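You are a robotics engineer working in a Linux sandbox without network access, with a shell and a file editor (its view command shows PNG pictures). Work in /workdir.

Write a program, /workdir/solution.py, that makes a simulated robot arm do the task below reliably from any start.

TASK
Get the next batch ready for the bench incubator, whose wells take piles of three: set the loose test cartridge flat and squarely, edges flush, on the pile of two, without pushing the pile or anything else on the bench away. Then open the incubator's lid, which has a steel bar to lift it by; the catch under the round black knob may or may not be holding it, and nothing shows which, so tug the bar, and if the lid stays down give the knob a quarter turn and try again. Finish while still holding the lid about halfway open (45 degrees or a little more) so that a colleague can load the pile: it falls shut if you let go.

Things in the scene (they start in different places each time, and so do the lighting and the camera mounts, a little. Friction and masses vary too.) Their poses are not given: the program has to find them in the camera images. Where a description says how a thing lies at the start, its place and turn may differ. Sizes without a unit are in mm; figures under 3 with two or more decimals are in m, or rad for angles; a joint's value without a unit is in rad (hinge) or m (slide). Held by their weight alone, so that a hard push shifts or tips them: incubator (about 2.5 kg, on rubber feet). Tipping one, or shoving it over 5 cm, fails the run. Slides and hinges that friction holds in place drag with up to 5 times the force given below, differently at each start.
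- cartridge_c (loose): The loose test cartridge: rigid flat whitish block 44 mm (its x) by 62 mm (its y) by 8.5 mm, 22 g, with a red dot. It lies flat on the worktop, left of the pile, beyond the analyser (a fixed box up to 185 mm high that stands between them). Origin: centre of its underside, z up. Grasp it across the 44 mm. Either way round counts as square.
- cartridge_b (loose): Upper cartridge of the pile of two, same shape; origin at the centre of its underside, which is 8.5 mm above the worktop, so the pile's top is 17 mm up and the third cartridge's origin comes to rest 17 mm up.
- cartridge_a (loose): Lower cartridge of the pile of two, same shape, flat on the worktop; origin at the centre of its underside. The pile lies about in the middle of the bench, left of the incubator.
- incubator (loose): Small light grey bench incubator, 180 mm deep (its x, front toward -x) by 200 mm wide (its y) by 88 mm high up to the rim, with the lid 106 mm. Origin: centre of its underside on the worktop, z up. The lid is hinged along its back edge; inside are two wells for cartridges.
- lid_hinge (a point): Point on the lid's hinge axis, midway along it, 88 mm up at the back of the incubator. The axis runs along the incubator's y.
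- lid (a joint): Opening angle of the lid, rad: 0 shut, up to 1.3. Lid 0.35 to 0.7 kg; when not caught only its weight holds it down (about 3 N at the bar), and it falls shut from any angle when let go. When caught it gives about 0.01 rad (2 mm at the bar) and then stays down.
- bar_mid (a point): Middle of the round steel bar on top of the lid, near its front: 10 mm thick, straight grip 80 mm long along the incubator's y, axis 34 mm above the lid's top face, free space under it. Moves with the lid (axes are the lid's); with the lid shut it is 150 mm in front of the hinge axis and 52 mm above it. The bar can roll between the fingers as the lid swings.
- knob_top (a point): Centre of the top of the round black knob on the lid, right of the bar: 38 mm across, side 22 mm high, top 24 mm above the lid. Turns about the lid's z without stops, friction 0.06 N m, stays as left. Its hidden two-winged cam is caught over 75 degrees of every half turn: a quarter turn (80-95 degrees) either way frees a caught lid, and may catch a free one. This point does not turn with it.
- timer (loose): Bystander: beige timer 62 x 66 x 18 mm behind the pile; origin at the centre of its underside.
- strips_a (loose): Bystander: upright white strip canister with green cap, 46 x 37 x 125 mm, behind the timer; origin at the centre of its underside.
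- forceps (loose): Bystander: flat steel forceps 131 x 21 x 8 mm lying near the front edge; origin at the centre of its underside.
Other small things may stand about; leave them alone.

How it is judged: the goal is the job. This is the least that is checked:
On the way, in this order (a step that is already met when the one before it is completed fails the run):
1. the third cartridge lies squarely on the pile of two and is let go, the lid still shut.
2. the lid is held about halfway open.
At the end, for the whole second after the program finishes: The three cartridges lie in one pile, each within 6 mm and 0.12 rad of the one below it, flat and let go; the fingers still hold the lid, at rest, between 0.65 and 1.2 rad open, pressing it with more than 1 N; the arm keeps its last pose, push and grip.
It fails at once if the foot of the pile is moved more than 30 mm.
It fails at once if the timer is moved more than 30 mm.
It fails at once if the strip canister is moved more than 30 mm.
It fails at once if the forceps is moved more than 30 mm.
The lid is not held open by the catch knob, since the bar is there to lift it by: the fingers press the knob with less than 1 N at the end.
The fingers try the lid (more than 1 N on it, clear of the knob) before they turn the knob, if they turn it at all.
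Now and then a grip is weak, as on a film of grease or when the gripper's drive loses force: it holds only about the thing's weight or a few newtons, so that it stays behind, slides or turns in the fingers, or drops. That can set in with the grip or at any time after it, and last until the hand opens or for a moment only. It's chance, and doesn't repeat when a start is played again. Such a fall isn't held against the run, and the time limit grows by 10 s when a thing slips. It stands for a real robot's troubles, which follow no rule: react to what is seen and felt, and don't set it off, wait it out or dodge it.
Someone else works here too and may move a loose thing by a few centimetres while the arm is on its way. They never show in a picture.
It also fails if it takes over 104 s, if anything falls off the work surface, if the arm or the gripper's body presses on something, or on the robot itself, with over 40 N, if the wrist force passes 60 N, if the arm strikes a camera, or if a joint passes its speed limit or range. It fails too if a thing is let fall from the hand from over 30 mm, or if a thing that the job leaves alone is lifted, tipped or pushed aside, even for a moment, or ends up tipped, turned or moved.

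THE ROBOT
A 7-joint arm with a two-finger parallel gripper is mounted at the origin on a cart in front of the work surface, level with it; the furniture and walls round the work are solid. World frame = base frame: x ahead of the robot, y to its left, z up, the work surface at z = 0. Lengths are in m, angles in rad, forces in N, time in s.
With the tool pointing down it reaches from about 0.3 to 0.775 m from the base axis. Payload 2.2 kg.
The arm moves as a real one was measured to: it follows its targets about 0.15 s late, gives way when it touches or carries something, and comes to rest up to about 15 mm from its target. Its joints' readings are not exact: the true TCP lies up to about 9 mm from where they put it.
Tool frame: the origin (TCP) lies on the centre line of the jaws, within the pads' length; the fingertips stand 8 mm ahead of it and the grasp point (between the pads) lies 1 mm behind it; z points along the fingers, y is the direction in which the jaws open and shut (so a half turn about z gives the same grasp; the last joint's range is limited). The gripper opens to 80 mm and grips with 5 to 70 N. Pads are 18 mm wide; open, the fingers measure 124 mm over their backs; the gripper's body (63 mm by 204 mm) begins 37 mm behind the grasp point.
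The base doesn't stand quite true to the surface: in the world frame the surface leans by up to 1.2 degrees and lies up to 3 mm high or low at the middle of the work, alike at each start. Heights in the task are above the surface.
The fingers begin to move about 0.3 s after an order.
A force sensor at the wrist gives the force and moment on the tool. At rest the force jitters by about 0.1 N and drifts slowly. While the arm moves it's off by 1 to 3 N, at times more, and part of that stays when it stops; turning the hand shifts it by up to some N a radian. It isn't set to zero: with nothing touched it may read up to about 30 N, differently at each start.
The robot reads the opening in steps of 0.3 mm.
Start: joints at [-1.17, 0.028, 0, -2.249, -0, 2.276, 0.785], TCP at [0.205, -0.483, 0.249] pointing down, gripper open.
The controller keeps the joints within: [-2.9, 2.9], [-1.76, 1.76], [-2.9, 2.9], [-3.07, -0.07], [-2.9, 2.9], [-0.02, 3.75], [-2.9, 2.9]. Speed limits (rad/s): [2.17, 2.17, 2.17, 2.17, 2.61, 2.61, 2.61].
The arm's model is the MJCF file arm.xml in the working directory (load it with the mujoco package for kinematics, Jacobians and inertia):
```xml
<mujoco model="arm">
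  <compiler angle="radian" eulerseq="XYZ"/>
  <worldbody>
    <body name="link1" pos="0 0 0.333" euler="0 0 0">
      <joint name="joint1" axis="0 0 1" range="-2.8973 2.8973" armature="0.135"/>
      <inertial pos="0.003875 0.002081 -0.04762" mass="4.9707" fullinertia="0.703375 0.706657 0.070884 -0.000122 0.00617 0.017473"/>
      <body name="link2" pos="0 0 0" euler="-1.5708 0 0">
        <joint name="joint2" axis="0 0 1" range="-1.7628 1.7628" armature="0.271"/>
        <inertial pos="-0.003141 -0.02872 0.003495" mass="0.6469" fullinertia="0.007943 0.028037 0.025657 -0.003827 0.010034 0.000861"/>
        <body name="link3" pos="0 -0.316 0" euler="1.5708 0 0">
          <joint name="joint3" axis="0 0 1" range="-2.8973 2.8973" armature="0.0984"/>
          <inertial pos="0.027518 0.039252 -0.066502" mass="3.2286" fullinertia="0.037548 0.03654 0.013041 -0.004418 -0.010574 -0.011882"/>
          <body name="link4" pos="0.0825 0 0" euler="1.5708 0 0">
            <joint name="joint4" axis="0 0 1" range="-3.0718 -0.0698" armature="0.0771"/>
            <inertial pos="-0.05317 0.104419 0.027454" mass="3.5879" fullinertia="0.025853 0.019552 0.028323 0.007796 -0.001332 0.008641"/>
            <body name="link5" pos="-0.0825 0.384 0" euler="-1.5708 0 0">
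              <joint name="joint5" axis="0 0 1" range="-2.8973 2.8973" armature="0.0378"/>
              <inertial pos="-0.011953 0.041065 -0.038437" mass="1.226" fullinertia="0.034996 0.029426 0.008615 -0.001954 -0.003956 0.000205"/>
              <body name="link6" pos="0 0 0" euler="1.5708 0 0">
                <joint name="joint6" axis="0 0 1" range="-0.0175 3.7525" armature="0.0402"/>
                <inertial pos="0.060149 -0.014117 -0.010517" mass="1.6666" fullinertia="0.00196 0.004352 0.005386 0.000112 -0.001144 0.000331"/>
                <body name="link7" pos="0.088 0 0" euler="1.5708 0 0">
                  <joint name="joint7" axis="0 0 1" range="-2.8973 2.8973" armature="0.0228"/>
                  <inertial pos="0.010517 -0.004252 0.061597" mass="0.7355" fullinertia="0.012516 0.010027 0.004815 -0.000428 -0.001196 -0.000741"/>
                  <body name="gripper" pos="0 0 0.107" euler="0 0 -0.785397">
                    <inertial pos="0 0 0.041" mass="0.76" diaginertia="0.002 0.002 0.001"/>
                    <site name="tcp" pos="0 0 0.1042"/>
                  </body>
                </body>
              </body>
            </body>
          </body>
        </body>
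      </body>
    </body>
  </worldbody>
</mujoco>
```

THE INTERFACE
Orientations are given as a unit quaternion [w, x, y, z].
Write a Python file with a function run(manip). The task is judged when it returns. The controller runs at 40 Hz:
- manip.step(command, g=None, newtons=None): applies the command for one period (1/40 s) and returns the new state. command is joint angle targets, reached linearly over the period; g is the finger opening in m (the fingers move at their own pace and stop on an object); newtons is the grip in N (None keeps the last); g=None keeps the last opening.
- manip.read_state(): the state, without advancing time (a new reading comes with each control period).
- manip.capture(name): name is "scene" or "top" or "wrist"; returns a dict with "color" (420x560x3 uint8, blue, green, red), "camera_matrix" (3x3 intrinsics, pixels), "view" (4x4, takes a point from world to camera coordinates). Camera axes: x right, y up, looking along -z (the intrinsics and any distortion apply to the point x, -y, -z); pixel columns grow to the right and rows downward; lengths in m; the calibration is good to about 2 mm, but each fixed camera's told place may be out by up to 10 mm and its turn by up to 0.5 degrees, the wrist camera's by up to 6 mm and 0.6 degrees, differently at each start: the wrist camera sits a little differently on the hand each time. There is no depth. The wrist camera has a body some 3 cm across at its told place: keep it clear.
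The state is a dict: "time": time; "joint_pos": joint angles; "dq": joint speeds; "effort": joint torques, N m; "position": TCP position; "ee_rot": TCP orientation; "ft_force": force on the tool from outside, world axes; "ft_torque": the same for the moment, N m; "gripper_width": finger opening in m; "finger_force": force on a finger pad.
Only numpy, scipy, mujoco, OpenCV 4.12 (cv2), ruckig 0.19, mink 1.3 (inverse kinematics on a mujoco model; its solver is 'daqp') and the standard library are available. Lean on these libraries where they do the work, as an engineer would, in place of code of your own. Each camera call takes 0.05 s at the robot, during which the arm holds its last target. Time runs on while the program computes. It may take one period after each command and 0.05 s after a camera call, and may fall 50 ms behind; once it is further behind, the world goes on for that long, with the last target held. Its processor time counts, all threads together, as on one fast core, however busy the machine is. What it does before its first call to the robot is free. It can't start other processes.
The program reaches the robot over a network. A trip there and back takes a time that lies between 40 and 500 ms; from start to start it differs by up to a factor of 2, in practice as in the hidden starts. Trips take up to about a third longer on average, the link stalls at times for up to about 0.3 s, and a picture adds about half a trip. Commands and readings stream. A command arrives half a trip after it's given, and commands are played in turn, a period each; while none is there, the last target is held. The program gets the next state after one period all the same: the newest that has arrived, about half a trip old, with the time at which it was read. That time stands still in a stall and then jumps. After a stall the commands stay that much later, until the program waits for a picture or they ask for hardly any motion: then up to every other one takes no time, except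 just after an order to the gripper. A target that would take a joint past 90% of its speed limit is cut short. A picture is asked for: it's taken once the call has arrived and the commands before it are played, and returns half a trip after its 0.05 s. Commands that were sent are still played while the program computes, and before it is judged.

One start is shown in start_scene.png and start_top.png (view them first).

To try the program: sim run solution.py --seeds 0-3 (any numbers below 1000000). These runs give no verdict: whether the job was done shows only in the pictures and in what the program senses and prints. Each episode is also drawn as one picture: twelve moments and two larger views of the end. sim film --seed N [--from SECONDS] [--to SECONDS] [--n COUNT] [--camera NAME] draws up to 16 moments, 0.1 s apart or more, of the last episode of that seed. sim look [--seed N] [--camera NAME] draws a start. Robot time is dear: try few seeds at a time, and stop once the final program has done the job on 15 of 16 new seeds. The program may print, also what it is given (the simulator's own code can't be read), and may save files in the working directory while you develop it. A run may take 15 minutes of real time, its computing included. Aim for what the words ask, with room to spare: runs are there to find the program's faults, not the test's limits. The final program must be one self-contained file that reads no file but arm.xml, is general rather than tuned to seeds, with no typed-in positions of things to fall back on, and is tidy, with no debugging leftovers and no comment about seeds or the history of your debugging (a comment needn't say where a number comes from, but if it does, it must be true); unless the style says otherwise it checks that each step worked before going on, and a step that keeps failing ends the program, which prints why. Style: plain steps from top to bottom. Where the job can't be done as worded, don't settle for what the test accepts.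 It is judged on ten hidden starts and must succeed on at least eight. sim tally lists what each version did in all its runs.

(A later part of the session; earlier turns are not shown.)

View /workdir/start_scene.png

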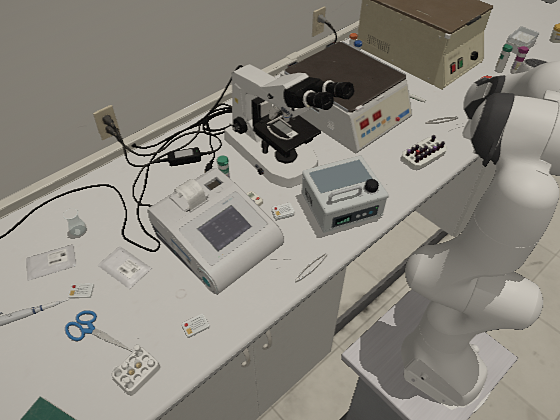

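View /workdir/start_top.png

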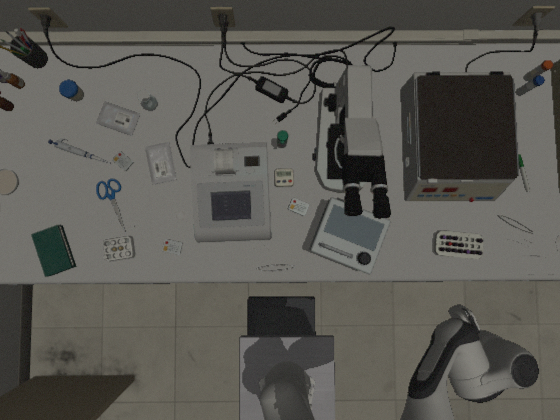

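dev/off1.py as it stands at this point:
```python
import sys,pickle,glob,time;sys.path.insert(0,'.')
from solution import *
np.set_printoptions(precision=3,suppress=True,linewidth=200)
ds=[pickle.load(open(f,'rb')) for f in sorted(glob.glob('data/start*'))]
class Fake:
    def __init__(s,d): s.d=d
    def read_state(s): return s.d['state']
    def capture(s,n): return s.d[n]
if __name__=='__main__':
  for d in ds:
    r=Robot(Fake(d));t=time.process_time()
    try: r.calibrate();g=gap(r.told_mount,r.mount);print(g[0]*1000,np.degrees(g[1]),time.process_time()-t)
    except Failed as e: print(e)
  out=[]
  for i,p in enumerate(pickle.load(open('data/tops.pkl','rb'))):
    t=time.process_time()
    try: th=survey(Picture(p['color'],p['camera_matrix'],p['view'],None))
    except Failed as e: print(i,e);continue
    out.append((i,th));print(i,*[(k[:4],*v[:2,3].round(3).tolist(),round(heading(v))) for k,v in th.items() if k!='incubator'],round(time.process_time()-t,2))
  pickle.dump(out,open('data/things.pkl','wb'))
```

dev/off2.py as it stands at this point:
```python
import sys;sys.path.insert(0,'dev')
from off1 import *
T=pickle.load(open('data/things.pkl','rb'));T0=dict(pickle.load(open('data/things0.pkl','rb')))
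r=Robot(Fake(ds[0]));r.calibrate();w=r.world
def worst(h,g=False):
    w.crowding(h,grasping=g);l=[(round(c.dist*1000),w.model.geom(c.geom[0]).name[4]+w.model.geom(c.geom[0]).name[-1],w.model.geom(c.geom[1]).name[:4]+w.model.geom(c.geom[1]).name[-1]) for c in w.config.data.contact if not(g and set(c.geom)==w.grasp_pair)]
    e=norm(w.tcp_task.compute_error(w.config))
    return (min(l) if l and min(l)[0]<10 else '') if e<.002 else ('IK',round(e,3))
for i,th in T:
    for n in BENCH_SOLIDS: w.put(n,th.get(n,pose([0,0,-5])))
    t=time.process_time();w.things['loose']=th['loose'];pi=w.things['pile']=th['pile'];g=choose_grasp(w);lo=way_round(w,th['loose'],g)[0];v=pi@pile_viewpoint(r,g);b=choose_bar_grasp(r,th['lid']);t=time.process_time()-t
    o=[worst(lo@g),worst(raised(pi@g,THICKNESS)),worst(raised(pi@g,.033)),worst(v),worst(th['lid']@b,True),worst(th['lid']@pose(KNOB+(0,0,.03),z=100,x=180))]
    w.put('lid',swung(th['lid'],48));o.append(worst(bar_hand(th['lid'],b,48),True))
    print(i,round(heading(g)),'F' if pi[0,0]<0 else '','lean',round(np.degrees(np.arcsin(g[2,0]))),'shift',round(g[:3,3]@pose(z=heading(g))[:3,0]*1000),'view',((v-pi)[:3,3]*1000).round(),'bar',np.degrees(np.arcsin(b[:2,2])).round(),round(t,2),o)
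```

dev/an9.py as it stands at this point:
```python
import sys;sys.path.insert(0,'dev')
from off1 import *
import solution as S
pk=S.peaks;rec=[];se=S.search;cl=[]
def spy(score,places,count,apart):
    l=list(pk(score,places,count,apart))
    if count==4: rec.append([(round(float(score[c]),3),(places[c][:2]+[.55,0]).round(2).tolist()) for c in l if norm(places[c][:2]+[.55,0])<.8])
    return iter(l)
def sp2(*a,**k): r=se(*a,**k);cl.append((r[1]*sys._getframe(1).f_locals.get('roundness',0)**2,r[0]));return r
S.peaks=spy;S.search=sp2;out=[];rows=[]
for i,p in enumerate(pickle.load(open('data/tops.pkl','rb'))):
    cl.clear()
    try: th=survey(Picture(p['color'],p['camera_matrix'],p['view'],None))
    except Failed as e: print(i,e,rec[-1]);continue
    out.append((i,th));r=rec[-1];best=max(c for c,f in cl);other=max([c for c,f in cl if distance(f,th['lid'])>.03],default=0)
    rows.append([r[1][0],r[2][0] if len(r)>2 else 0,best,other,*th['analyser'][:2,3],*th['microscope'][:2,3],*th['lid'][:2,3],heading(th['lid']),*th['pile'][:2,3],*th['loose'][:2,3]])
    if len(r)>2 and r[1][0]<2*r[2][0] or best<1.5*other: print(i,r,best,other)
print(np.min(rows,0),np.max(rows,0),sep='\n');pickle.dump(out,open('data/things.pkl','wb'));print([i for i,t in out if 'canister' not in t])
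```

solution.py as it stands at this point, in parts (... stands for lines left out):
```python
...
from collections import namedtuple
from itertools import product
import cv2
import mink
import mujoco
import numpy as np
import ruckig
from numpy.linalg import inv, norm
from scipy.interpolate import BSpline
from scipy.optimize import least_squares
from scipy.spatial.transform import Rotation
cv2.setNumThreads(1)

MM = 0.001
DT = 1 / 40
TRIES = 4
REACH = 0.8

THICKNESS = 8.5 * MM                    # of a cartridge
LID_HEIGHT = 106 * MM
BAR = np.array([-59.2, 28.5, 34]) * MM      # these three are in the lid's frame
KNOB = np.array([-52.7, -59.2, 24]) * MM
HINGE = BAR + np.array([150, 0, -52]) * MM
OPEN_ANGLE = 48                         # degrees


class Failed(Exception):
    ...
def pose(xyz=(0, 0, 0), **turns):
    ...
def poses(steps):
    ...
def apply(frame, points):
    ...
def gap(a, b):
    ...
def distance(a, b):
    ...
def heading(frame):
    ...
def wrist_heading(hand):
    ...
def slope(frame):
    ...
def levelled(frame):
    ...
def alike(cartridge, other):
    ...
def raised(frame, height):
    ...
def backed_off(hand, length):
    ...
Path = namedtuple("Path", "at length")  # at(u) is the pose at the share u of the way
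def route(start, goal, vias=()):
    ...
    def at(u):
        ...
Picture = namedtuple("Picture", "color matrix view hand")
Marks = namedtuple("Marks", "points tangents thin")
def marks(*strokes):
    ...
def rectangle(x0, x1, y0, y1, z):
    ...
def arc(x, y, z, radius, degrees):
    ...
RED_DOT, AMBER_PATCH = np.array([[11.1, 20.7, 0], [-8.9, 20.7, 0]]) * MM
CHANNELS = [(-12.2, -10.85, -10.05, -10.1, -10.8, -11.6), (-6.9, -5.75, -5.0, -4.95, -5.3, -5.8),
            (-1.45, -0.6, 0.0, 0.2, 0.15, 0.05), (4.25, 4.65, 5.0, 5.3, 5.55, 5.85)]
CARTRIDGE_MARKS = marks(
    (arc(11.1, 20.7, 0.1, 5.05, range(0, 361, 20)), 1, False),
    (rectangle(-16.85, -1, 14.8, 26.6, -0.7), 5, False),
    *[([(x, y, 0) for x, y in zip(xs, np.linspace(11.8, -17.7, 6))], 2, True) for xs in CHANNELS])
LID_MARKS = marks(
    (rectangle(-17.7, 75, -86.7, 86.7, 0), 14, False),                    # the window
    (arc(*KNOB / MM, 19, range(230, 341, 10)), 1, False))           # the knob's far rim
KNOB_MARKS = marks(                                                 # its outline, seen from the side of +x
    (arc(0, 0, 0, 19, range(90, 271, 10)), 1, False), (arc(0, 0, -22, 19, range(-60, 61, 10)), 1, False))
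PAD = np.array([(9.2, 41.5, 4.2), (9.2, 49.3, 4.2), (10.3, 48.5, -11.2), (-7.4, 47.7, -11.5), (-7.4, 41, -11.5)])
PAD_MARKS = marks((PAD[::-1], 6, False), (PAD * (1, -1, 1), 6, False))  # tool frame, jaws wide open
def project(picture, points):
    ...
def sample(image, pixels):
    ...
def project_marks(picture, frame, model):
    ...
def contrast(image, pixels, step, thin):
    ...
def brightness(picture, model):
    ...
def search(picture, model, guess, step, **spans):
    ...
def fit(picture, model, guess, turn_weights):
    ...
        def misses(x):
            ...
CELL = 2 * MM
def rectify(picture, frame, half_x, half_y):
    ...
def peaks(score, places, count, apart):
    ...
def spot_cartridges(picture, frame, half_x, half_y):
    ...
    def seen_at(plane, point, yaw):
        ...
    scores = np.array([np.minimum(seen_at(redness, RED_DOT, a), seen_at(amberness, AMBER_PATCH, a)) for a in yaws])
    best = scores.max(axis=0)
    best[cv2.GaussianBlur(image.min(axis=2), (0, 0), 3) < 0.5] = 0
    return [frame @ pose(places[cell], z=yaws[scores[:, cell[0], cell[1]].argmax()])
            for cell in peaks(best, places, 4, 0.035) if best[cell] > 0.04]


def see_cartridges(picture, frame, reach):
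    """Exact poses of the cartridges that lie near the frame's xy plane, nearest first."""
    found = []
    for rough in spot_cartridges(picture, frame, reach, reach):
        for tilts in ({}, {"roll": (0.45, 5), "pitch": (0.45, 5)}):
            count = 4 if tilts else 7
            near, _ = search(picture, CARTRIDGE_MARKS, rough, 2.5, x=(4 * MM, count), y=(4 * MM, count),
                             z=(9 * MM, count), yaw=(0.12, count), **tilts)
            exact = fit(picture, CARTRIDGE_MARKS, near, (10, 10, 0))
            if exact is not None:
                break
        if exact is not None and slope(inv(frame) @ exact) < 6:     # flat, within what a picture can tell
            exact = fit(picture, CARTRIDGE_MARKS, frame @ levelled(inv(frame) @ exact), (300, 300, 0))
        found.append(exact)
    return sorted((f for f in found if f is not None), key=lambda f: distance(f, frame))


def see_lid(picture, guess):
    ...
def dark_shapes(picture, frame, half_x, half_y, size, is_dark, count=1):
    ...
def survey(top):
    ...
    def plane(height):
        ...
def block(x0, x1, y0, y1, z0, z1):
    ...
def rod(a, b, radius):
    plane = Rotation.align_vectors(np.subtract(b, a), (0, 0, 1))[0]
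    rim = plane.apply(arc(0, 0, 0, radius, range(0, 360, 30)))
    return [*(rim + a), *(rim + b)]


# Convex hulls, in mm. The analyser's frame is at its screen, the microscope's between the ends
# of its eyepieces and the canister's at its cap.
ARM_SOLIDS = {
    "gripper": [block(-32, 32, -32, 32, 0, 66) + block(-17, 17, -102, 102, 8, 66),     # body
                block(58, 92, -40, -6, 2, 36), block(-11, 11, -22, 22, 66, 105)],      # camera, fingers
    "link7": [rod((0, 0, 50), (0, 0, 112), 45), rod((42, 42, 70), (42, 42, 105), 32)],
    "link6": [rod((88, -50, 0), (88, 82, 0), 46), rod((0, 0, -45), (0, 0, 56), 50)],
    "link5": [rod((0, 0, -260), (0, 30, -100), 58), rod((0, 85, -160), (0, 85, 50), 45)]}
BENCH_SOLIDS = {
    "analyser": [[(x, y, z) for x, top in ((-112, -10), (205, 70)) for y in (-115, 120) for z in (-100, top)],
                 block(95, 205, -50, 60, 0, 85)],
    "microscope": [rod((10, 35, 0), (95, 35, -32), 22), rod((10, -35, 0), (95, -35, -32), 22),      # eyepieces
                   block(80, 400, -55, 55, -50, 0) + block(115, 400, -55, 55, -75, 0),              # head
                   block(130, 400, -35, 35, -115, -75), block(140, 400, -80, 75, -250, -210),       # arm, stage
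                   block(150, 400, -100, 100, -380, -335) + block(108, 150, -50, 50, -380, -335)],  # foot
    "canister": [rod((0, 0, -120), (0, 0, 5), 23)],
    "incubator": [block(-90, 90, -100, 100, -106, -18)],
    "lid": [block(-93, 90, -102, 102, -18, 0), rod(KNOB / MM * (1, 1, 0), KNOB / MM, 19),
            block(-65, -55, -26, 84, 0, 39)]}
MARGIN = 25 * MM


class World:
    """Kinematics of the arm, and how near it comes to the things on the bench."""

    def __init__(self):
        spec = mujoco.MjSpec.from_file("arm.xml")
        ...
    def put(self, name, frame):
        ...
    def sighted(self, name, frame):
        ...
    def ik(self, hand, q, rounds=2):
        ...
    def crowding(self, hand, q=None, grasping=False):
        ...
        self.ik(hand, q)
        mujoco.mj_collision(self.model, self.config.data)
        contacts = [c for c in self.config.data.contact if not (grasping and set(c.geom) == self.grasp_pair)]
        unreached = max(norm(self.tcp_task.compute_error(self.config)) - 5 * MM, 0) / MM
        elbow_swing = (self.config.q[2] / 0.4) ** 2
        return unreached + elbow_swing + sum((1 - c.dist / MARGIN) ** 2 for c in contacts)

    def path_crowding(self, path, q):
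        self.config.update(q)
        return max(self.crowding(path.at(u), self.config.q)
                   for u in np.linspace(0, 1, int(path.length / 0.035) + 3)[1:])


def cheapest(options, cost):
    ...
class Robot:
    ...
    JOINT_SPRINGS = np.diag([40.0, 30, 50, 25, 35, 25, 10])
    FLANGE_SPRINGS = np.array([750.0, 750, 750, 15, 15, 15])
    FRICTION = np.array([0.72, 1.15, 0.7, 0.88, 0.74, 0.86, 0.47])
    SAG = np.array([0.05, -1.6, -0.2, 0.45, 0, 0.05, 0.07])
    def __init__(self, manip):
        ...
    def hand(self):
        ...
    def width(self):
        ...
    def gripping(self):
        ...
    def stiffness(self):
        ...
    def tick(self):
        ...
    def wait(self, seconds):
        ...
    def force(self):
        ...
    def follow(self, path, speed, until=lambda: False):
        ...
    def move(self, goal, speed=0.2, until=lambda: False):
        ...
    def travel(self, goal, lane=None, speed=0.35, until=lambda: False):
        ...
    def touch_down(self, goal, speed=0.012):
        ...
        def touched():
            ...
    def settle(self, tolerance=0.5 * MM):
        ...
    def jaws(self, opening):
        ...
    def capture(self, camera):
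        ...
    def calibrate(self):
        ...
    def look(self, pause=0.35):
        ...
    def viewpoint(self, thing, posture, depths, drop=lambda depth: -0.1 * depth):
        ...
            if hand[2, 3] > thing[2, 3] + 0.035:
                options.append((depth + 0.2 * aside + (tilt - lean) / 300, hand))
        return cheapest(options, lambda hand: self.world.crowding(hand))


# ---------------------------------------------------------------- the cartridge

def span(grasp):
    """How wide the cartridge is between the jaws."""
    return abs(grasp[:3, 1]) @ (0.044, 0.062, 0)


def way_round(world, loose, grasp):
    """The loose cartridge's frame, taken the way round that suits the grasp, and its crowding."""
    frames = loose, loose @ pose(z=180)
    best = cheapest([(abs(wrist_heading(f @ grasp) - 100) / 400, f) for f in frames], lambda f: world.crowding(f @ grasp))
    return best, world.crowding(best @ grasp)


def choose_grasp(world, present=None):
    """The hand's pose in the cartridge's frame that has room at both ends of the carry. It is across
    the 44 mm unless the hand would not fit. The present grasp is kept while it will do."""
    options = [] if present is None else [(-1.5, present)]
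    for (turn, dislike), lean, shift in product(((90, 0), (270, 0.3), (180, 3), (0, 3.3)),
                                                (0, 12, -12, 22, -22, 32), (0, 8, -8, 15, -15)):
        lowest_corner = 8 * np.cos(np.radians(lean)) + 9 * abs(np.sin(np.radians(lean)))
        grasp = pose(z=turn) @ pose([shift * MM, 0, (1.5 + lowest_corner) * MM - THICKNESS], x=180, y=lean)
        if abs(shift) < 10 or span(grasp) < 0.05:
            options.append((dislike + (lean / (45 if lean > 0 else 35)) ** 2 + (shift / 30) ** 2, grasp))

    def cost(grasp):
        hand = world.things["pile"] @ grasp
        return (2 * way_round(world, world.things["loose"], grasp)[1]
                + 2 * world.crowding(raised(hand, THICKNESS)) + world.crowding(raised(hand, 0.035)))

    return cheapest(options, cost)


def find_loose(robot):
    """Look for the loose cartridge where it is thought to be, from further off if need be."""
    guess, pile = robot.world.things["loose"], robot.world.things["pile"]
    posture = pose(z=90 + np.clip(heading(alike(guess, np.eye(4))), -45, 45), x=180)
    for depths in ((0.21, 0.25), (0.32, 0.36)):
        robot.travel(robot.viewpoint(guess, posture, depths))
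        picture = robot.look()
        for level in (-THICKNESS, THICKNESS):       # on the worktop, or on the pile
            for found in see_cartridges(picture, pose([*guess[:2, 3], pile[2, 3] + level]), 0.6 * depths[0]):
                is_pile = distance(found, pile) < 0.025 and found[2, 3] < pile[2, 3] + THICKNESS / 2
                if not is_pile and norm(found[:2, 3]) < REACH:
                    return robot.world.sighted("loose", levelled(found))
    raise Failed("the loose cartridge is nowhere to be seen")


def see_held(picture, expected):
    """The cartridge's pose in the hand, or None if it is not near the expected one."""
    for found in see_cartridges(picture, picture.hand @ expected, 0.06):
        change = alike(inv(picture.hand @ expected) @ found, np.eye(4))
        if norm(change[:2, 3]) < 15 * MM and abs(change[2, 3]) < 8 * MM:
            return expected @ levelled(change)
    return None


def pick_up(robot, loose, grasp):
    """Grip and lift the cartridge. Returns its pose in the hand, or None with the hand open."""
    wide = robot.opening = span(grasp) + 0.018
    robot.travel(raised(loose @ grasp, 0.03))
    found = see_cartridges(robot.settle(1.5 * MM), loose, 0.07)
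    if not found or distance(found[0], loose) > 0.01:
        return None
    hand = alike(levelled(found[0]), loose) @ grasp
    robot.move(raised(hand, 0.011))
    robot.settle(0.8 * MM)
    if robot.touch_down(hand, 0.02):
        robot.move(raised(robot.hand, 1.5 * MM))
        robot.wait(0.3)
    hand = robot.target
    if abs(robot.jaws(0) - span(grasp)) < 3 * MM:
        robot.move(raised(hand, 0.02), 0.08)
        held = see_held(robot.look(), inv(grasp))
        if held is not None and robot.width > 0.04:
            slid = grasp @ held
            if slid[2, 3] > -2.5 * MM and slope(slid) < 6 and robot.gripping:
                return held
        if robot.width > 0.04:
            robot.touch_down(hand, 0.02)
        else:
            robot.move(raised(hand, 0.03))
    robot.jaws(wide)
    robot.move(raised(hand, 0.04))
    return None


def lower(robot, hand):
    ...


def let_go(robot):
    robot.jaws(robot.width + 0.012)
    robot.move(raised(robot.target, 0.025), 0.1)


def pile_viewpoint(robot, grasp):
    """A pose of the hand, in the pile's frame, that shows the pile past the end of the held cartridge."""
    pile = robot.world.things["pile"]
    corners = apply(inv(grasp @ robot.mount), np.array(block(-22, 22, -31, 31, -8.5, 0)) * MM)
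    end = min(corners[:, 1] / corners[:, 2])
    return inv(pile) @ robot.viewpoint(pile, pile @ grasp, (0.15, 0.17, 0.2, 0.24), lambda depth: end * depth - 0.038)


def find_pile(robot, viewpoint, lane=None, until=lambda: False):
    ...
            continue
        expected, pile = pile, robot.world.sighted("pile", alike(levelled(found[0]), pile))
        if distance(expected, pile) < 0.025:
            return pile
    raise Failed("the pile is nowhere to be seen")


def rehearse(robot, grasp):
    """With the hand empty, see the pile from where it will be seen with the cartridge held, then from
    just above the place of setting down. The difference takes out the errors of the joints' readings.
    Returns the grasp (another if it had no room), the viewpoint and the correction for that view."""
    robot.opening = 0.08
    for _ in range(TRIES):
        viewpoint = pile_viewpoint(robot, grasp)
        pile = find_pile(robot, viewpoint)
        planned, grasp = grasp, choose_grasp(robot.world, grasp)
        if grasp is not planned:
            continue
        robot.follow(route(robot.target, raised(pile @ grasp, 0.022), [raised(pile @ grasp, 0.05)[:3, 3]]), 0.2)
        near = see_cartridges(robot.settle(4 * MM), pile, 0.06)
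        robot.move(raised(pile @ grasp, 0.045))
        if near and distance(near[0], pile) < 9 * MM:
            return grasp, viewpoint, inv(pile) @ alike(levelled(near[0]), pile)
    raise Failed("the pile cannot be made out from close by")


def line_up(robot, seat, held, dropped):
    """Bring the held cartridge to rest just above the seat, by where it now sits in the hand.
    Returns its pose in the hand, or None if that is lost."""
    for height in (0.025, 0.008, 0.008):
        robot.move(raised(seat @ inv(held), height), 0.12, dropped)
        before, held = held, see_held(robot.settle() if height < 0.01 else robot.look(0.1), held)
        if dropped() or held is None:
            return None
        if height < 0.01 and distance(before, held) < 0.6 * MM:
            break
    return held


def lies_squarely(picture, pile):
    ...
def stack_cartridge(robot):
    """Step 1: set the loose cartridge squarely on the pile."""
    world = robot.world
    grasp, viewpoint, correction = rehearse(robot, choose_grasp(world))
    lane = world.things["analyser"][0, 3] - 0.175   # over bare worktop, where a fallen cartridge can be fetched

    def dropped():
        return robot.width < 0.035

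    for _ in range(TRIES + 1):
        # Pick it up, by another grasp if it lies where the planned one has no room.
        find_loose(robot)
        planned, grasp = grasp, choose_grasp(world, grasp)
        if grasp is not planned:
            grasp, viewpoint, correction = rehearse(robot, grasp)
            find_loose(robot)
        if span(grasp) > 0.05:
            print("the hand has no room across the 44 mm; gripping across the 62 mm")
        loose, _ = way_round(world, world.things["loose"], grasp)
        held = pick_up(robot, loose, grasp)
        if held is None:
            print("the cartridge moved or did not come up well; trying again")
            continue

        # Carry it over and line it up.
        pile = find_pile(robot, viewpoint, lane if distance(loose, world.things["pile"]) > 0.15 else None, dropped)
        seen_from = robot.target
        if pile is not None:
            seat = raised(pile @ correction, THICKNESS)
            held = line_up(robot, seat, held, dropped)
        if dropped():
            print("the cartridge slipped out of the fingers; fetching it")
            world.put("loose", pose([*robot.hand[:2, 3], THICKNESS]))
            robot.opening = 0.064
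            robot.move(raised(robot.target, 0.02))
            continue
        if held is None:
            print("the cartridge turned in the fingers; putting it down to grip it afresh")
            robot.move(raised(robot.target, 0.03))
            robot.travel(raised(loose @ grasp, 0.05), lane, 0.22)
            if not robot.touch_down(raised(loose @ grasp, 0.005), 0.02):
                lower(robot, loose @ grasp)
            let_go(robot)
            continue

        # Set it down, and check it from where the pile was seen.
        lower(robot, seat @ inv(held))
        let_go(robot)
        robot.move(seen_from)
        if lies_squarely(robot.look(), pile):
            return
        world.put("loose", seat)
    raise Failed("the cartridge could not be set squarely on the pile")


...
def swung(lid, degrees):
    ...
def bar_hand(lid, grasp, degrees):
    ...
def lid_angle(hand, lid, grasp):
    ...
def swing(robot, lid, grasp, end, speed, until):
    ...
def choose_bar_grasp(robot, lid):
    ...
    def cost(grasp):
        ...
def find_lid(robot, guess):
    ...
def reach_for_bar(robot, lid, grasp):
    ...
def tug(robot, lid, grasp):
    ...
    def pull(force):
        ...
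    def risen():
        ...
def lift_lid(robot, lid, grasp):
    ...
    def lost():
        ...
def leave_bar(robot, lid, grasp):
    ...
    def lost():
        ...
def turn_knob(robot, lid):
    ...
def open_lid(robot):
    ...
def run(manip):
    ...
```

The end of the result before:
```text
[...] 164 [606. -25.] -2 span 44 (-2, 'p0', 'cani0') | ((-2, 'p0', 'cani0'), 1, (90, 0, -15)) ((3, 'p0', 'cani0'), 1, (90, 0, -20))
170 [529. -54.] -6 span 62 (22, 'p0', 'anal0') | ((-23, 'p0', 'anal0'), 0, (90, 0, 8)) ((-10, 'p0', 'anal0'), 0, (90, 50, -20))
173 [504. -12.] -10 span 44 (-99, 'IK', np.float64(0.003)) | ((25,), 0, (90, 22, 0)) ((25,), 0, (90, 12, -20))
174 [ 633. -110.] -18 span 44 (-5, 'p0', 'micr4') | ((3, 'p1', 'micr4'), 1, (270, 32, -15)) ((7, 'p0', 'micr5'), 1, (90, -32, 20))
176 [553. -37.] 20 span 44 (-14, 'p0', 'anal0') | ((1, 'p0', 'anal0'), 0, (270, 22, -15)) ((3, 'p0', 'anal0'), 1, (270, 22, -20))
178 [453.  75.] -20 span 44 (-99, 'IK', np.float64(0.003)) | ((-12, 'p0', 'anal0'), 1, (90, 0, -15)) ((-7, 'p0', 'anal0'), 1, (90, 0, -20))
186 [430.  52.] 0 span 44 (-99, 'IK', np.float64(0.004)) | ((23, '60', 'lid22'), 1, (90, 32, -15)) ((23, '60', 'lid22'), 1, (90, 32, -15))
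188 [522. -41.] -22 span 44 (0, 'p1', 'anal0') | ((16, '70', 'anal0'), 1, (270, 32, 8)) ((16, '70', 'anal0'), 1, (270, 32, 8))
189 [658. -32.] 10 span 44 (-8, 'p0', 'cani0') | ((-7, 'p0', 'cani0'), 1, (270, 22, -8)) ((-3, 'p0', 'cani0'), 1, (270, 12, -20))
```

```bash
cd /workdir && cat > dev/ov.py <<'E'
import sys;sys.path.insert(0,'dev')
from off1 import *
T=dict(pickle.load(open('data/things.pkl','rb')));tops=pickle.load(open('data/tops.pkl','rb'))
ims=[]
for i in map(int,sys.argv[1:]):
    p=tops[i];pic=Picture(p['color'],p['camera_matrix'],p['view'],None);th=T[i];S=3
    im=cv2.resize(cv2.convertScaleAbs(p['color'],alpha=1.2),None,fx=S,fy=S,interpolation=cv2.INTER_CUBIC)
    def draw(fr,pts,c):
        px=(project(pic,apply(fr,np.array(pts,float)*MM))+.5)*S-.5
        cv2.polylines(im,[cv2.convexHull(px.astype(np.int32))],True,c,1)
    for n,hs in BENCH_SOLIDS.items():
        if n in th:
            for h in hs: draw(th[n],h,(0,0,255))
    draw(th['analyser'],[(-112,-115,-10),(-112,120,-10),(205,120,70),(205,-115,70)],(0,255,255))
    for n in('pile','loose'): draw(th[n],block(-102,102,-17,17,76,77),(255,0,0))
    c=(project(pic,np.array([.55,.12,0]))*S).astype(int)
    im=im[max(c[1]-260,0):c[1]+260,max(c[0]-450,0):c[0]+450].copy();cv2.putText(im,str(i),(5,25),0,1,(0,0,255),2);ims.append(cv2.resize(im,(900,520)))
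ims+=[ims[0]*0]*(len(ims)%2);cv2.imwrite('a.png',np.vstack([np.hstack(ims[i:i+2]) for i in range(0,len(ims),2)]))
E
python3 dev/ov.py 38 74 123 58 170 87
```

View /workdir/a.png

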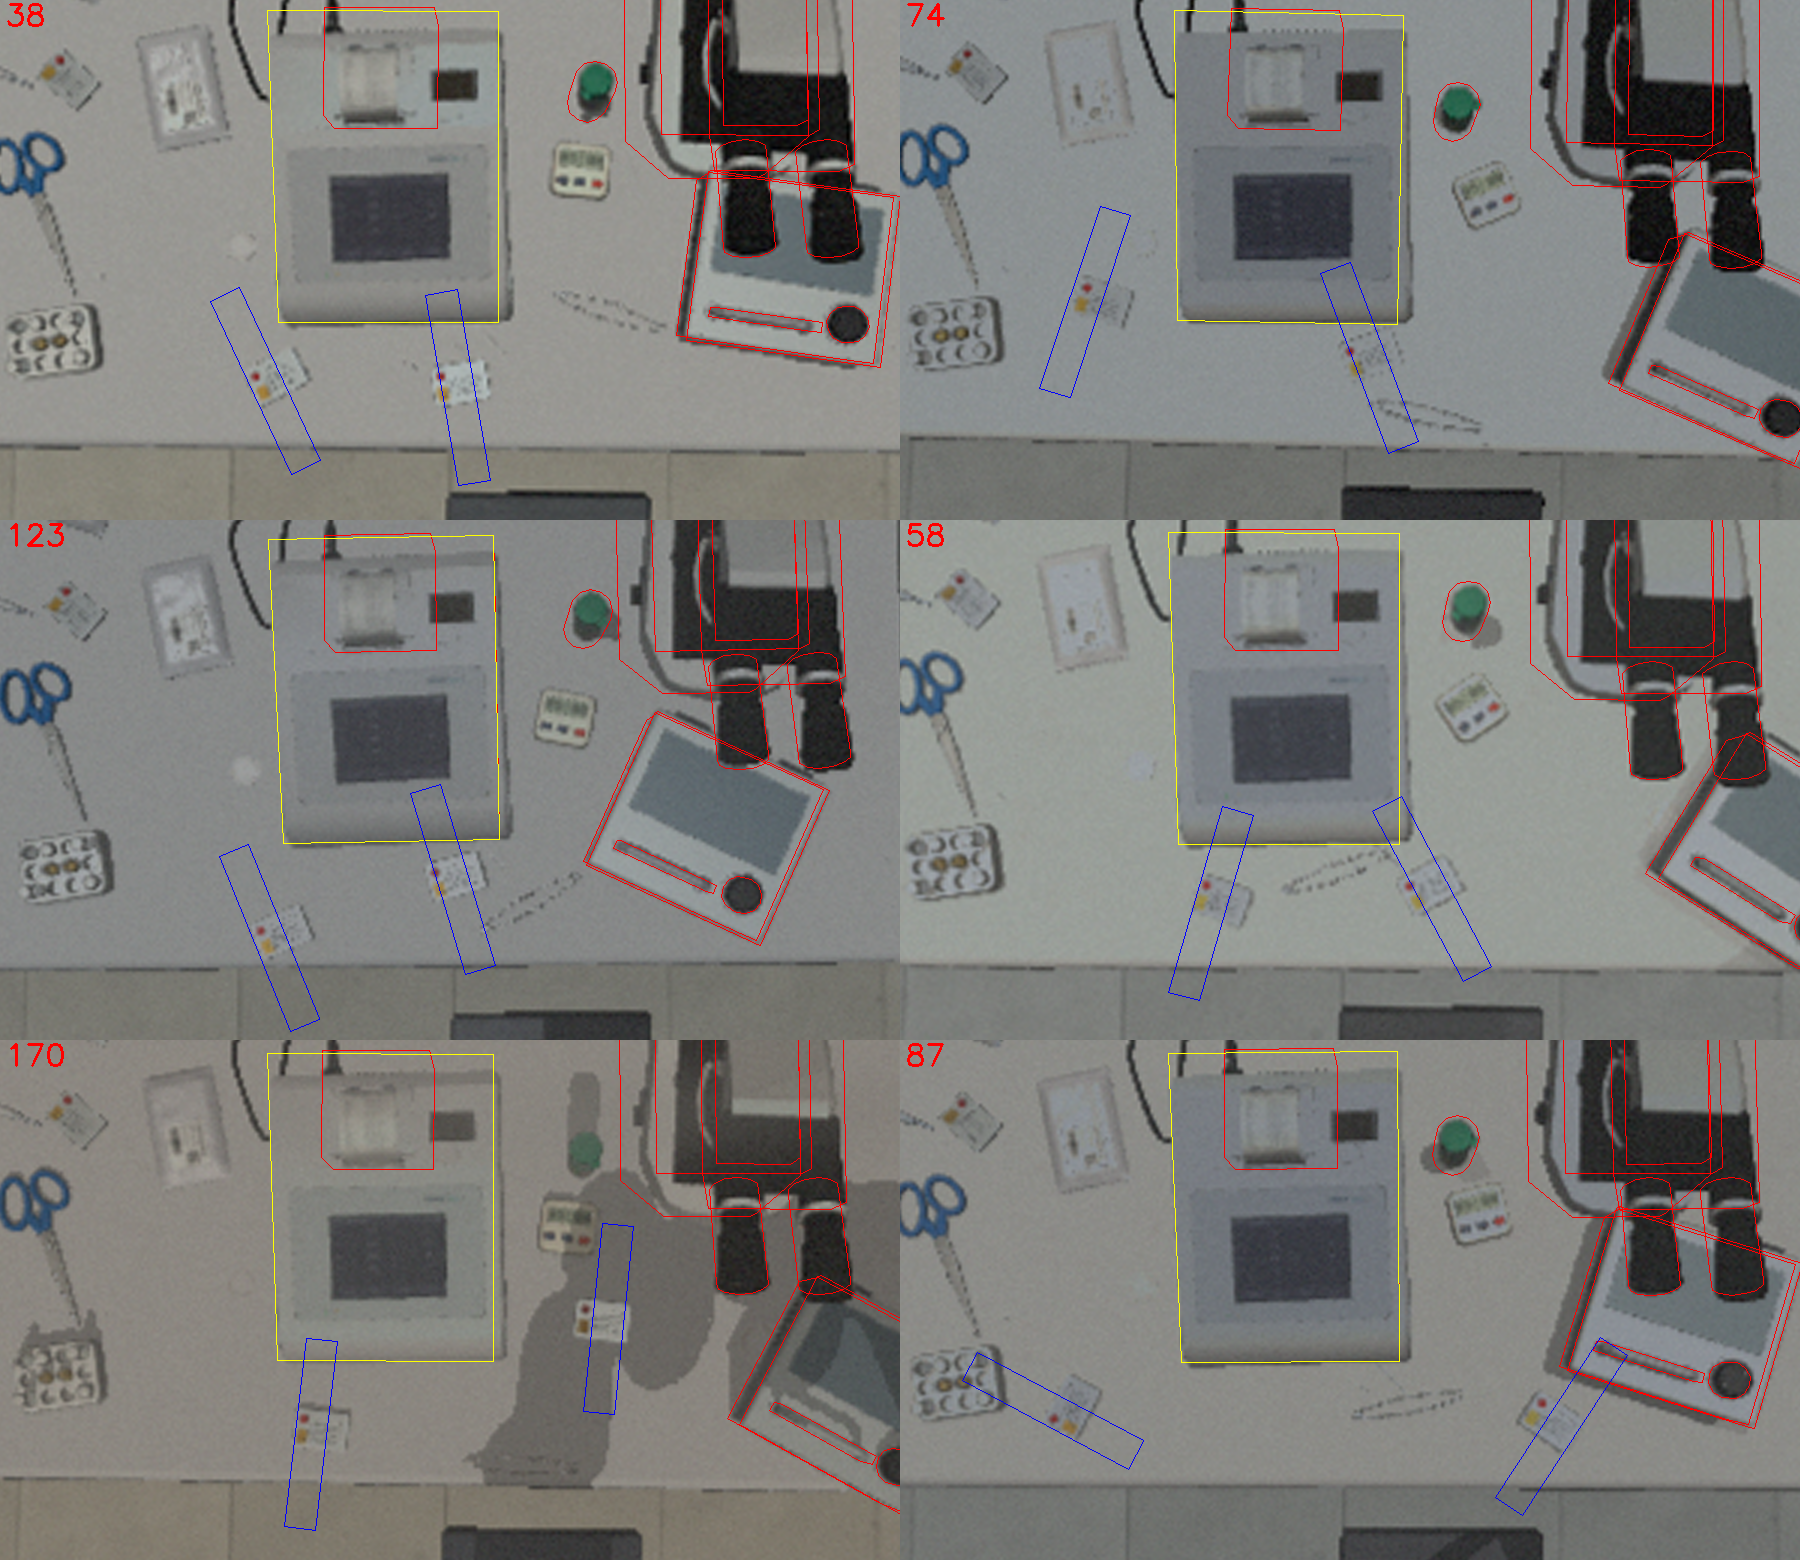

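```bash
cd /workdir && cp solution.py dev/v_62.py && python3 - <<'E'
s=open('solution.py').read()
def rep(a,b,n=1):
    global s
    assert s.count(a)==n,(a,s.count(a));s=s.replace(a,b)
rep('''THICKNESS = 8.5 * MM                    # of a cartridge
''','''WIDTH, THICKNESS = 44 * MM, 8.5 * MM    # of a cartridge
''')
rep('''def see_cartridges(picture, frame, reach):
    """Exact poses of the cartridges that lie near the frame's xy plane, nearest first."""
''','''def see_cartridges(picture, frame, reach, gripped=False):
    """Exact poses of the cartridges that lie near the frame's xy plane, nearest first.
    One that is gripped can tilt only about the line between the pads."""
    tilting = {"roll": (0.45, 5)} if gripped else {"roll": (0.45, 5), "pitch": (0.45, 5)}
''')
rep('''for tilts in ({}, {"roll": (0.45, 5), "pitch": (0.45, 5)}):''','for tilts in ({}, tilting):')
rep('near, (10, 10, 0))','near, (10, 300 if gripped else 10, 0))')
rep('see_cartridges(picture, picture.hand @ expected, 0.06):','see_cartridges(picture, picture.hand @ expected, 0.06, gripped=True):')
rep('''    def path_crowding(self''','''    def fits(self, hand):
        """Whether the arm has room at the pose, allowing for the roughness of the model."""
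        self.crowding(hand)
        return all(contact.dist > -8 * MM for contact in self.config.data.contact)

    def path_crowding(self''')
a=s.index('def span(grasp)');b=s.index('def way_round')
s=s[:a]+'''# grasp is the hand's pose in the cartridge's frame; tip is that frame as it is set down, seen from its seat.
Plan = namedtuple("Plan", "grasp tip")


'''+s[b:]
a=s.index('def choose_grasp');b=s.index('def find_loose')
s=s[:a]+'''def choose_plan(world, present=None):
    """A grasp across the 44 mm that has room at both ends of the carry. Where the hand's body would meet
    a neighbour of the pile, it tips away and sets one long edge down first. The present plan is kept
    while it will do."""
    options = [] if present is None else [(-1.5, present)]
    for turn, lean, shift in product((90, 270), (0, 12, -12, 22, -22, 32, -32), (0, 8, -8, 15, -15)):
        lowest_corner = 8 * np.cos(np.radians(lean)) + 9 * abs(np.sin(np.radians(lean)))
        grasp = pose(z=turn) @ pose([shift * MM, 0, (1.5 + lowest_corner) * MM - THICKNESS], x=180, y=lean)
        dislike = 0.3 * (turn == 270) + (lean / (45 if lean > 0 else 35)) ** 2 + (shift / 30) ** 2
        options.append((dislike, Plan(grasp, np.eye(4))))
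        for degrees in (10, -10, 17, -17, 23, -23):
            edge = np.array([np.sign(degrees) * WIDTH / 2, 0, -THICKNESS])
            tip = pose(edge, y=degrees) @ pose(-edge)
            if apply(tip @ grasp, HAND_ENDS)[:, 2].min() > -6 * MM:     # clear of low things on the worktop
                options.append((dislike + 1.2 + (degrees / 25) ** 2, Plan(grasp, tip)))

    def cost(plan):
        hand = world.things["pile"] @ plan.tip @ plan.grasp
        return (2 * way_round(world, world.things["loose"], plan.grasp)[1]
                + 2 * world.crowding(raised(hand, THICKNESS)) + world.crowding(raised(hand, 0.035)))

    return cheapest(options, cost)


'''+s[b:]
rep('MARGIN = 25 * MM\n','HAND_ENDS = np.array(block(-17, 17, -102, 102, -96, -38)) * MM      # of its body, in the tool frame\nMARGIN = 25 * MM\n')
rep('wide = robot.opening = span(grasp) + 0.018','wide = robot.opening = WIDTH + 0.018')
rep('abs(robot.jaws(0) - span(grasp))','abs(robot.jaws(0) - WIDTH)')
rep('''def pile_viewpoint(robot, grasp):''','''def pile_viewpoint(robot, plan):''')
rep('''apply(inv(grasp @ robot.mount), np''','''apply(inv(plan.grasp @ robot.mount), np''')
rep('''    return inv(pile) @ robot.viewpoint(pile, pile @ grasp, (0.15, 0.17, 0.2, 0.24), lambda depth: end * depth - 0.038)
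''','''    posture = pile @ plan.tip @ plan.grasp
    return inv(pile) @ robot.viewpoint(pile, posture, (0.15, 0.17, 0.2, 0.24), lambda depth: end * depth - 0.038)
''')
a=s.index('def rehearse');b=s.index('def line_up')
s=s[:a]+'''def rehearse(robot, plan):
    """With the hand empty, see the pile from where it will be seen with the cartridge held, then from
    just above the place of setting down. The difference takes out the errors of the joints' readings.
    Returns the plan (another if it had no room), the viewpoint and the correction for that view."""
    robot.opening = 0.08
    for _ in range(TRIES):
        viewpoint = pile_viewpoint(robot, plan)
        pile = find_pile(robot, viewpoint)
        before, plan = plan, choose_plan(robot.world, plan)
        if plan is not before:
            continue
        hand = pile @ plan.tip @ plan.grasp
        if not robot.world.fits(raised(hand, THICKNESS)):
            raise Failed("the hand has no room at the pile with a grasp across the 44 mm")
        robot.follow(route(robot.target, raised(hand, 0.022), [raised(hand, 0.05)[:3, 3]]), 0.2)
        near = see_cartridges(robot.settle(4 * MM), pile, 0.06)
        robot.move(raised(hand, 0.045))
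        if near and distance(near[0], pile) < 9 * MM:
            return plan, viewpoint, inv(pile) @ alike(levelled(near[0]), pile)
    raise Failed("the pile cannot be made out from close by")


'''+s[b:]
rep('grasp, viewpoint, correction = rehearse(robot, choose_grasp(world))','plan, viewpoint, correction = rehearse(robot, choose_plan(world))')
a=s.index('        planned, grasp = grasp, choose_grasp(world, grasp)');b=s.index('        held = pick_up(')
s=s[:a]+'''        before, plan = plan, choose_plan(world, plan)
        if plan is not before:
            plan, viewpoint, correction = rehearse(robot, plan)
            find_loose(robot)
        grasp = plan.grasp
        loose, _ = way_round(world, world.things["loose"], grasp)
        if not world.fits(loose @ grasp):
            raise Failed("the hand has no room to grasp the loose cartridge across the 44 mm")
'''+s[b:]
rep('held = line_up(robot, seat, held, dropped)','held = line_up(robot, seat @ plan.tip, held, dropped)')
rep('lower(robot, seat @ inv(held))','lower(robot, seat @ plan.tip @ inv(held))')
open('solution.py','w').write(s)
w=open('dev/wrap.py').read().replace('choose_grasp','choose_plan');open('dev/wrap.py','w').write(w)
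E
cat > dev/off3.py <<'E'
import sys;sys.path.insert(0,'dev')
from off1 import *
T=pickle.load(open('data/things.pkl','rb'))
r=Robot(Fake(ds[0]));r.calibrate();w=r.world
def worst(h):
    w.crowding(h);l=[(round(c.dist*1000),w.model.geom(c.geom[0]).name[4]+w.model.geom(c.geom[0]).name[-1],w.model.geom(c.geom[1]).name[:4]+w.model.geom(c.geom[1]).name[-1]) for c in w.config.data.contact]
    e=norm(w.tcp_task.compute_error(w.config))
    return (min(l) if l else (25,)) if e<.005 else (-99,'IK',round(e,3))
nt=0
for i,th in T:
    for n in BENCH_SOLIDS: w.put(n,th.get(n,pose([0,0,-5])))
    w.things['loose']=th['loose'];pi=w.things['pile']=th['pile'];t=time.process_time();p=choose_plan(w);t=time.process_time()-t;g=p.grasp;lo=way_round(w,th['loose'],g)[0]
    v=pi@pile_viewpoint(r,p);h=pi@p.tip@g
    pa=route(v,raised(h,.022),[raised(h,.05)[:3,3]]);pb=route(v,raised(h,.0335))
    cur=[worst(lo@g),worst(raised(h,THICKNESS)),worst(raised(h,.033)),worst(v),min(worst(pa.at(u)) for u in np.linspace(0,1,7)),min(worst(pb.at(u)) for u in np.linspace(0,1,7))]
    tip=round(np.degrees(np.arcsin(p.tip[0,2])));nt+=tip!=0
    if tip or min(cur)[0]<5: print(i,(pi[:2,3]*1000).round(),'turn',round(heading(g)),'lean',round(np.degrees(np.arcsin(g[2,0]))),'tip',tip,round(t,2),*cur)
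print(nt)
E
python3 dev/off3.py
```

```text
7 [558. -36.] turn -90 lean 0 tip 23 1.99 (25,) (7, 'p0', 'lid00') (16, 'p0', 'anal0') (22, 'p0', 'anal0') (6, 'p0', 'anal0') (6, 'p0', 'anal0')
9 [530. -16.] turn 90 lean 22 tip 0 0.09 (25,) (23, '70', 'lid00') (25,) (22, '60', 'micr0') (7, '60', 'micr0') (2, '60', 'micr0')
17 [ 649. -119.] turn 90 lean -22 tip -17 2.27 (25,) (-5, 'p2', 'micr5') (-13, 'p0', 'micr4') (25,) (-11, 'p0', 'micr4') (-14, 'p0', 'micr4')
36 [607. -41.] turn 90 lean 0 tip -23 1.82 (25,) (14, 'p0', 'cani0') (17, 'p0', 'cani0') (24, 'p0', 'micr4') (14, 'p0', 'cani0') (15, 'p0', 'micr4')
38 [413. 109.] turn 90 lean 0 tip -23 1.68 (19, 'p0', 'anal0') (16, 'p0', 'anal0') (25,) (25,) (25,) (25,)
48 [419. 114.] turn 90 lean -12 tip -23 1.7 (23, 'p0', 'anal0') (18, 'p0', 'anal0') (25,) (25,) (25,) (25,)
53 [647. -41.] turn -90 lean 0 tip -17 1.55 (25,) (19, 'p0', 'cani0') (17, 'p0', 'micr4') (25,) (17, 'p0', 'micr4') (17, 'p0', 'micr4')
58 [433.  30.] turn -90 lean 12 tip -23 2.24 (-40, 'p0', 'anal0') (11, 'p0', 'anal0') (25,) (25,) (21, 'p0', 'anal0') (25,)
68 [656. -81.] turn 90 lean -22 tip -23 2.12 (25,) (-22, 'p0', 'cani0') (-8, 'p0', 'lid00') (7, 'p0', 'lid00') (-99, 'IK', np.float64(0.006)) (-99, 'IK', np.float64(0.007))
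74 [444.  95.] turn 90 lean 0 tip -23 1.5 (25,) (2, 'p0', 'anal0') (23, 'p2', 'anal0') (25,) (-99, 'IK', np.float64(0.007)) (-99, 'IK', np.float64(0.006))
81 [ 569. -124.] turn -90 lean -22 tip 0 0.26 (25,) (13, 'p0', 'micr5') (16, '60', 'micr1') (1, '60', 'micr1') (-12, '60', 'micr1') (-8, '60', 'micr1')
87 [ 412. -108.] turn 90 lean -22 tip -23 1.25 (25,) (-3, 'p0', 'lid00') (14, 'p0', 'lid22') (25,) (8, 'p0', 'lid00') (14, 'p0', 'lid22')
93 [454.  86.] turn 90 lean 0 tip -23 2.31 (25,) (-2, 'p0', 'anal0') (12, 'p2', 'anal0') (25,) (10, 'p0', 'anal0') (12, 'p2', 'anal0')
94 [447.  74.] turn 90 lean 0 tip -23 2.26 (25,) (1, 'p0', 'anal0') (20, 'p2', 'anal0') (25,) (-99, 'IK', np.float64(0.005)) (-99, 'IK', np.float64(0.026))
98 [611. -67.] turn 90 lean 0 tip 0 0.23 (25,) (14, 'p0', 'cani0') (14, 'p0', 'cani0') (25,) (2, 'p0', 'cani0') (-1, 'p0', 'cani0')
100 [ 569. -153.] turn 90 lean 0 tip -17 0.5 (25,) (25,) (22, '60', 'micr0') (25,) (23, '60', 'micr0') (22, '60', 'micr0')
103 [433.  27.] turn 90 lean 0 tip 0 2.6 (-17, 'p0', 'anal0') (25,) (25,) (25,) (18, 'p0', 'lid00') (17, 'p0', 'lid00')
109 [639. -14.] turn -90 lean -22 tip -23 2.04 (25,) (-99, 'IK', np.float64(0.005)) (5, 'p1', 'micr4') (23, '60', 'micr0') (-4, 'p0', 'cani0') (5, 'p1', 'micr4')
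115 [464.  68.] turn 90 lean 0 tip -23 1.94 (25,) (-4, 'p0', 'anal0') (5, 'p2', 'anal0') (25,) (5, 'p2', 'anal0') (5, 'p2', 'anal0')
120 [633. -90.] turn 90 lean -12 tip -17 2.08 (25,) (-15, 'p0', 'incu0') (-16, 'p0', 'lid00') (21, 'p0', 'lid00') (-16, 'p0', 'lid00') (-16, 'p0', 'lid00')
121 [ 574. -151.] turn 90 lean -12 tip -10 0.62 (25,) (20, 'p0', 'micr4') (16, 'p0', 'micr4') (25,) (15, '60', 'micr0') (15, 'p0', 'micr4')
123 [440. 116.] turn 90 lean 0 tip -23 2.13 (25,) (4, 'p0', 'anal0') (25,) (25,) (16, 'p0', 'anal0') (22, 'p2', 'anal0')
131 [658. -60.] turn 90 lean -12 tip -23 2.08 (25,) (-4, 'p0', 'cani0') (0, 'p0', 'cani0') (25,) (-99, 'IK', np.float64(0.005)) (0, 'p0', 'cani0')
132 [448.  83.] turn 90 lean 0 tip -23 1.99 (25,) (1, 'p0', 'anal0') (18, 'p2', 'anal0') (25,) (13, 'p0', 'anal0') (18, 'p2', 'anal0')
134 [621. -12.] turn -90 lean 0 tip -17 1.84 (25,) (11, 'p1', 'cani0') (14, 'p1', 'cani0') (25,) (11, 'p1', 'cani0') (15, 'p1', 'cani0')
136 [646.  -9.] turn -90 lean 0 tip -17 1.92 (25,) (14, 'p0', 'cani0') (14, 'p0', 'cani0') (24, 'p2', 'anal0') (14, 'p0', 'cani0') (14, 'p0', 'cani0')
138 [621. -39.] turn -90 lean 12 tip 0 1.89 (3, 'p0', 'anal0') (8, 'p0', 'cani0') (8, 'p0', 'cani0') (25,) (8, 'p0', 'cani0') (8, 'p0', 'cani0')
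142 [594. -75.] turn 90 lean -12 tip 0 1.61 (2, 'p0', 'anal0') (10, 'p1', 'anal0') (14, 'p1', 'anal0') (21, 'p0', 'micr4') (12, 'p1', 'anal0') (15, 'p1', 'anal0')
160 [529. -25.] turn 90 lean 12 tip 0 2.37 (-9, 'p0', 'anal0') (23, 'p1', 'anal0') (25,) (25,) (25,) (25,)
163 [ 597. -131.] turn 90 lean 0 tip -23 2.21 (25,) (13, 'p0', 'micr4') (7, 'p0', 'micr4') (24, 'p0', 'micr4') (-99, 'IK', np.float64(0.007)) (-99, 'IK', np.float64(0.005))
164 [606. -25.] turn -90 lean 0 tip -23 1.56 (25,) (10, 'p0', 'cani0') (14, 'p0', 'cani0') (25, 'p0', 'anal0') (10, 'p0', 'cani0') (14, 'p0', 'cani0')
170 [529. -54.] turn 90 lean 0 tip 0 1.8 (-23, 'p0', 'anal0') (25,) (25,) (25,) (25,) (24, '60', 'micr0')
174 [ 633. -110.] turn 90 lean -32 tip 0 1.89 (25,) (6, 'p0', 'micr5') (8, 'p0', 'micr4') (12, 'p1', 'anal0') (4, 'p0', 'micr4') (4, 'p0', 'micr4')
176 [553. -37.] turn -90 lean 0 tip 0 1.52 (-14, 'p0', 'anal0') (25, 'p1', 'lid00') (25,) (25,) (20, 'p0', 'anal0') (18, 'p0', 'anal0')
178 [453.  75.] turn 90 lean 12 tip -23 1.28 (24, '71', 'anal0') (7, 'p0', 'anal0') (18, 'p2', 'anal0') (25,) (18, 'p2', 'anal0') (18, 'p2', 'anal0')
188 [522. -41.] turn 90 lean 12 tip 0 0.97 (0, 'p1', 'anal0') (20, '70', 'lid00') (25,) (23, 'p0', 'lid00') (21, 'p0', 'lid00') (18, 'p0', 'lid00')
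189 [658. -32.] turn -90 lean 12 tip -23 1.27 (25,) (2, 'p0', 'cani0') (12, 'p0', 'cani0') (25,) (3, 'p0', 'cani0') (13, 'p0', 'cani0')
26
```

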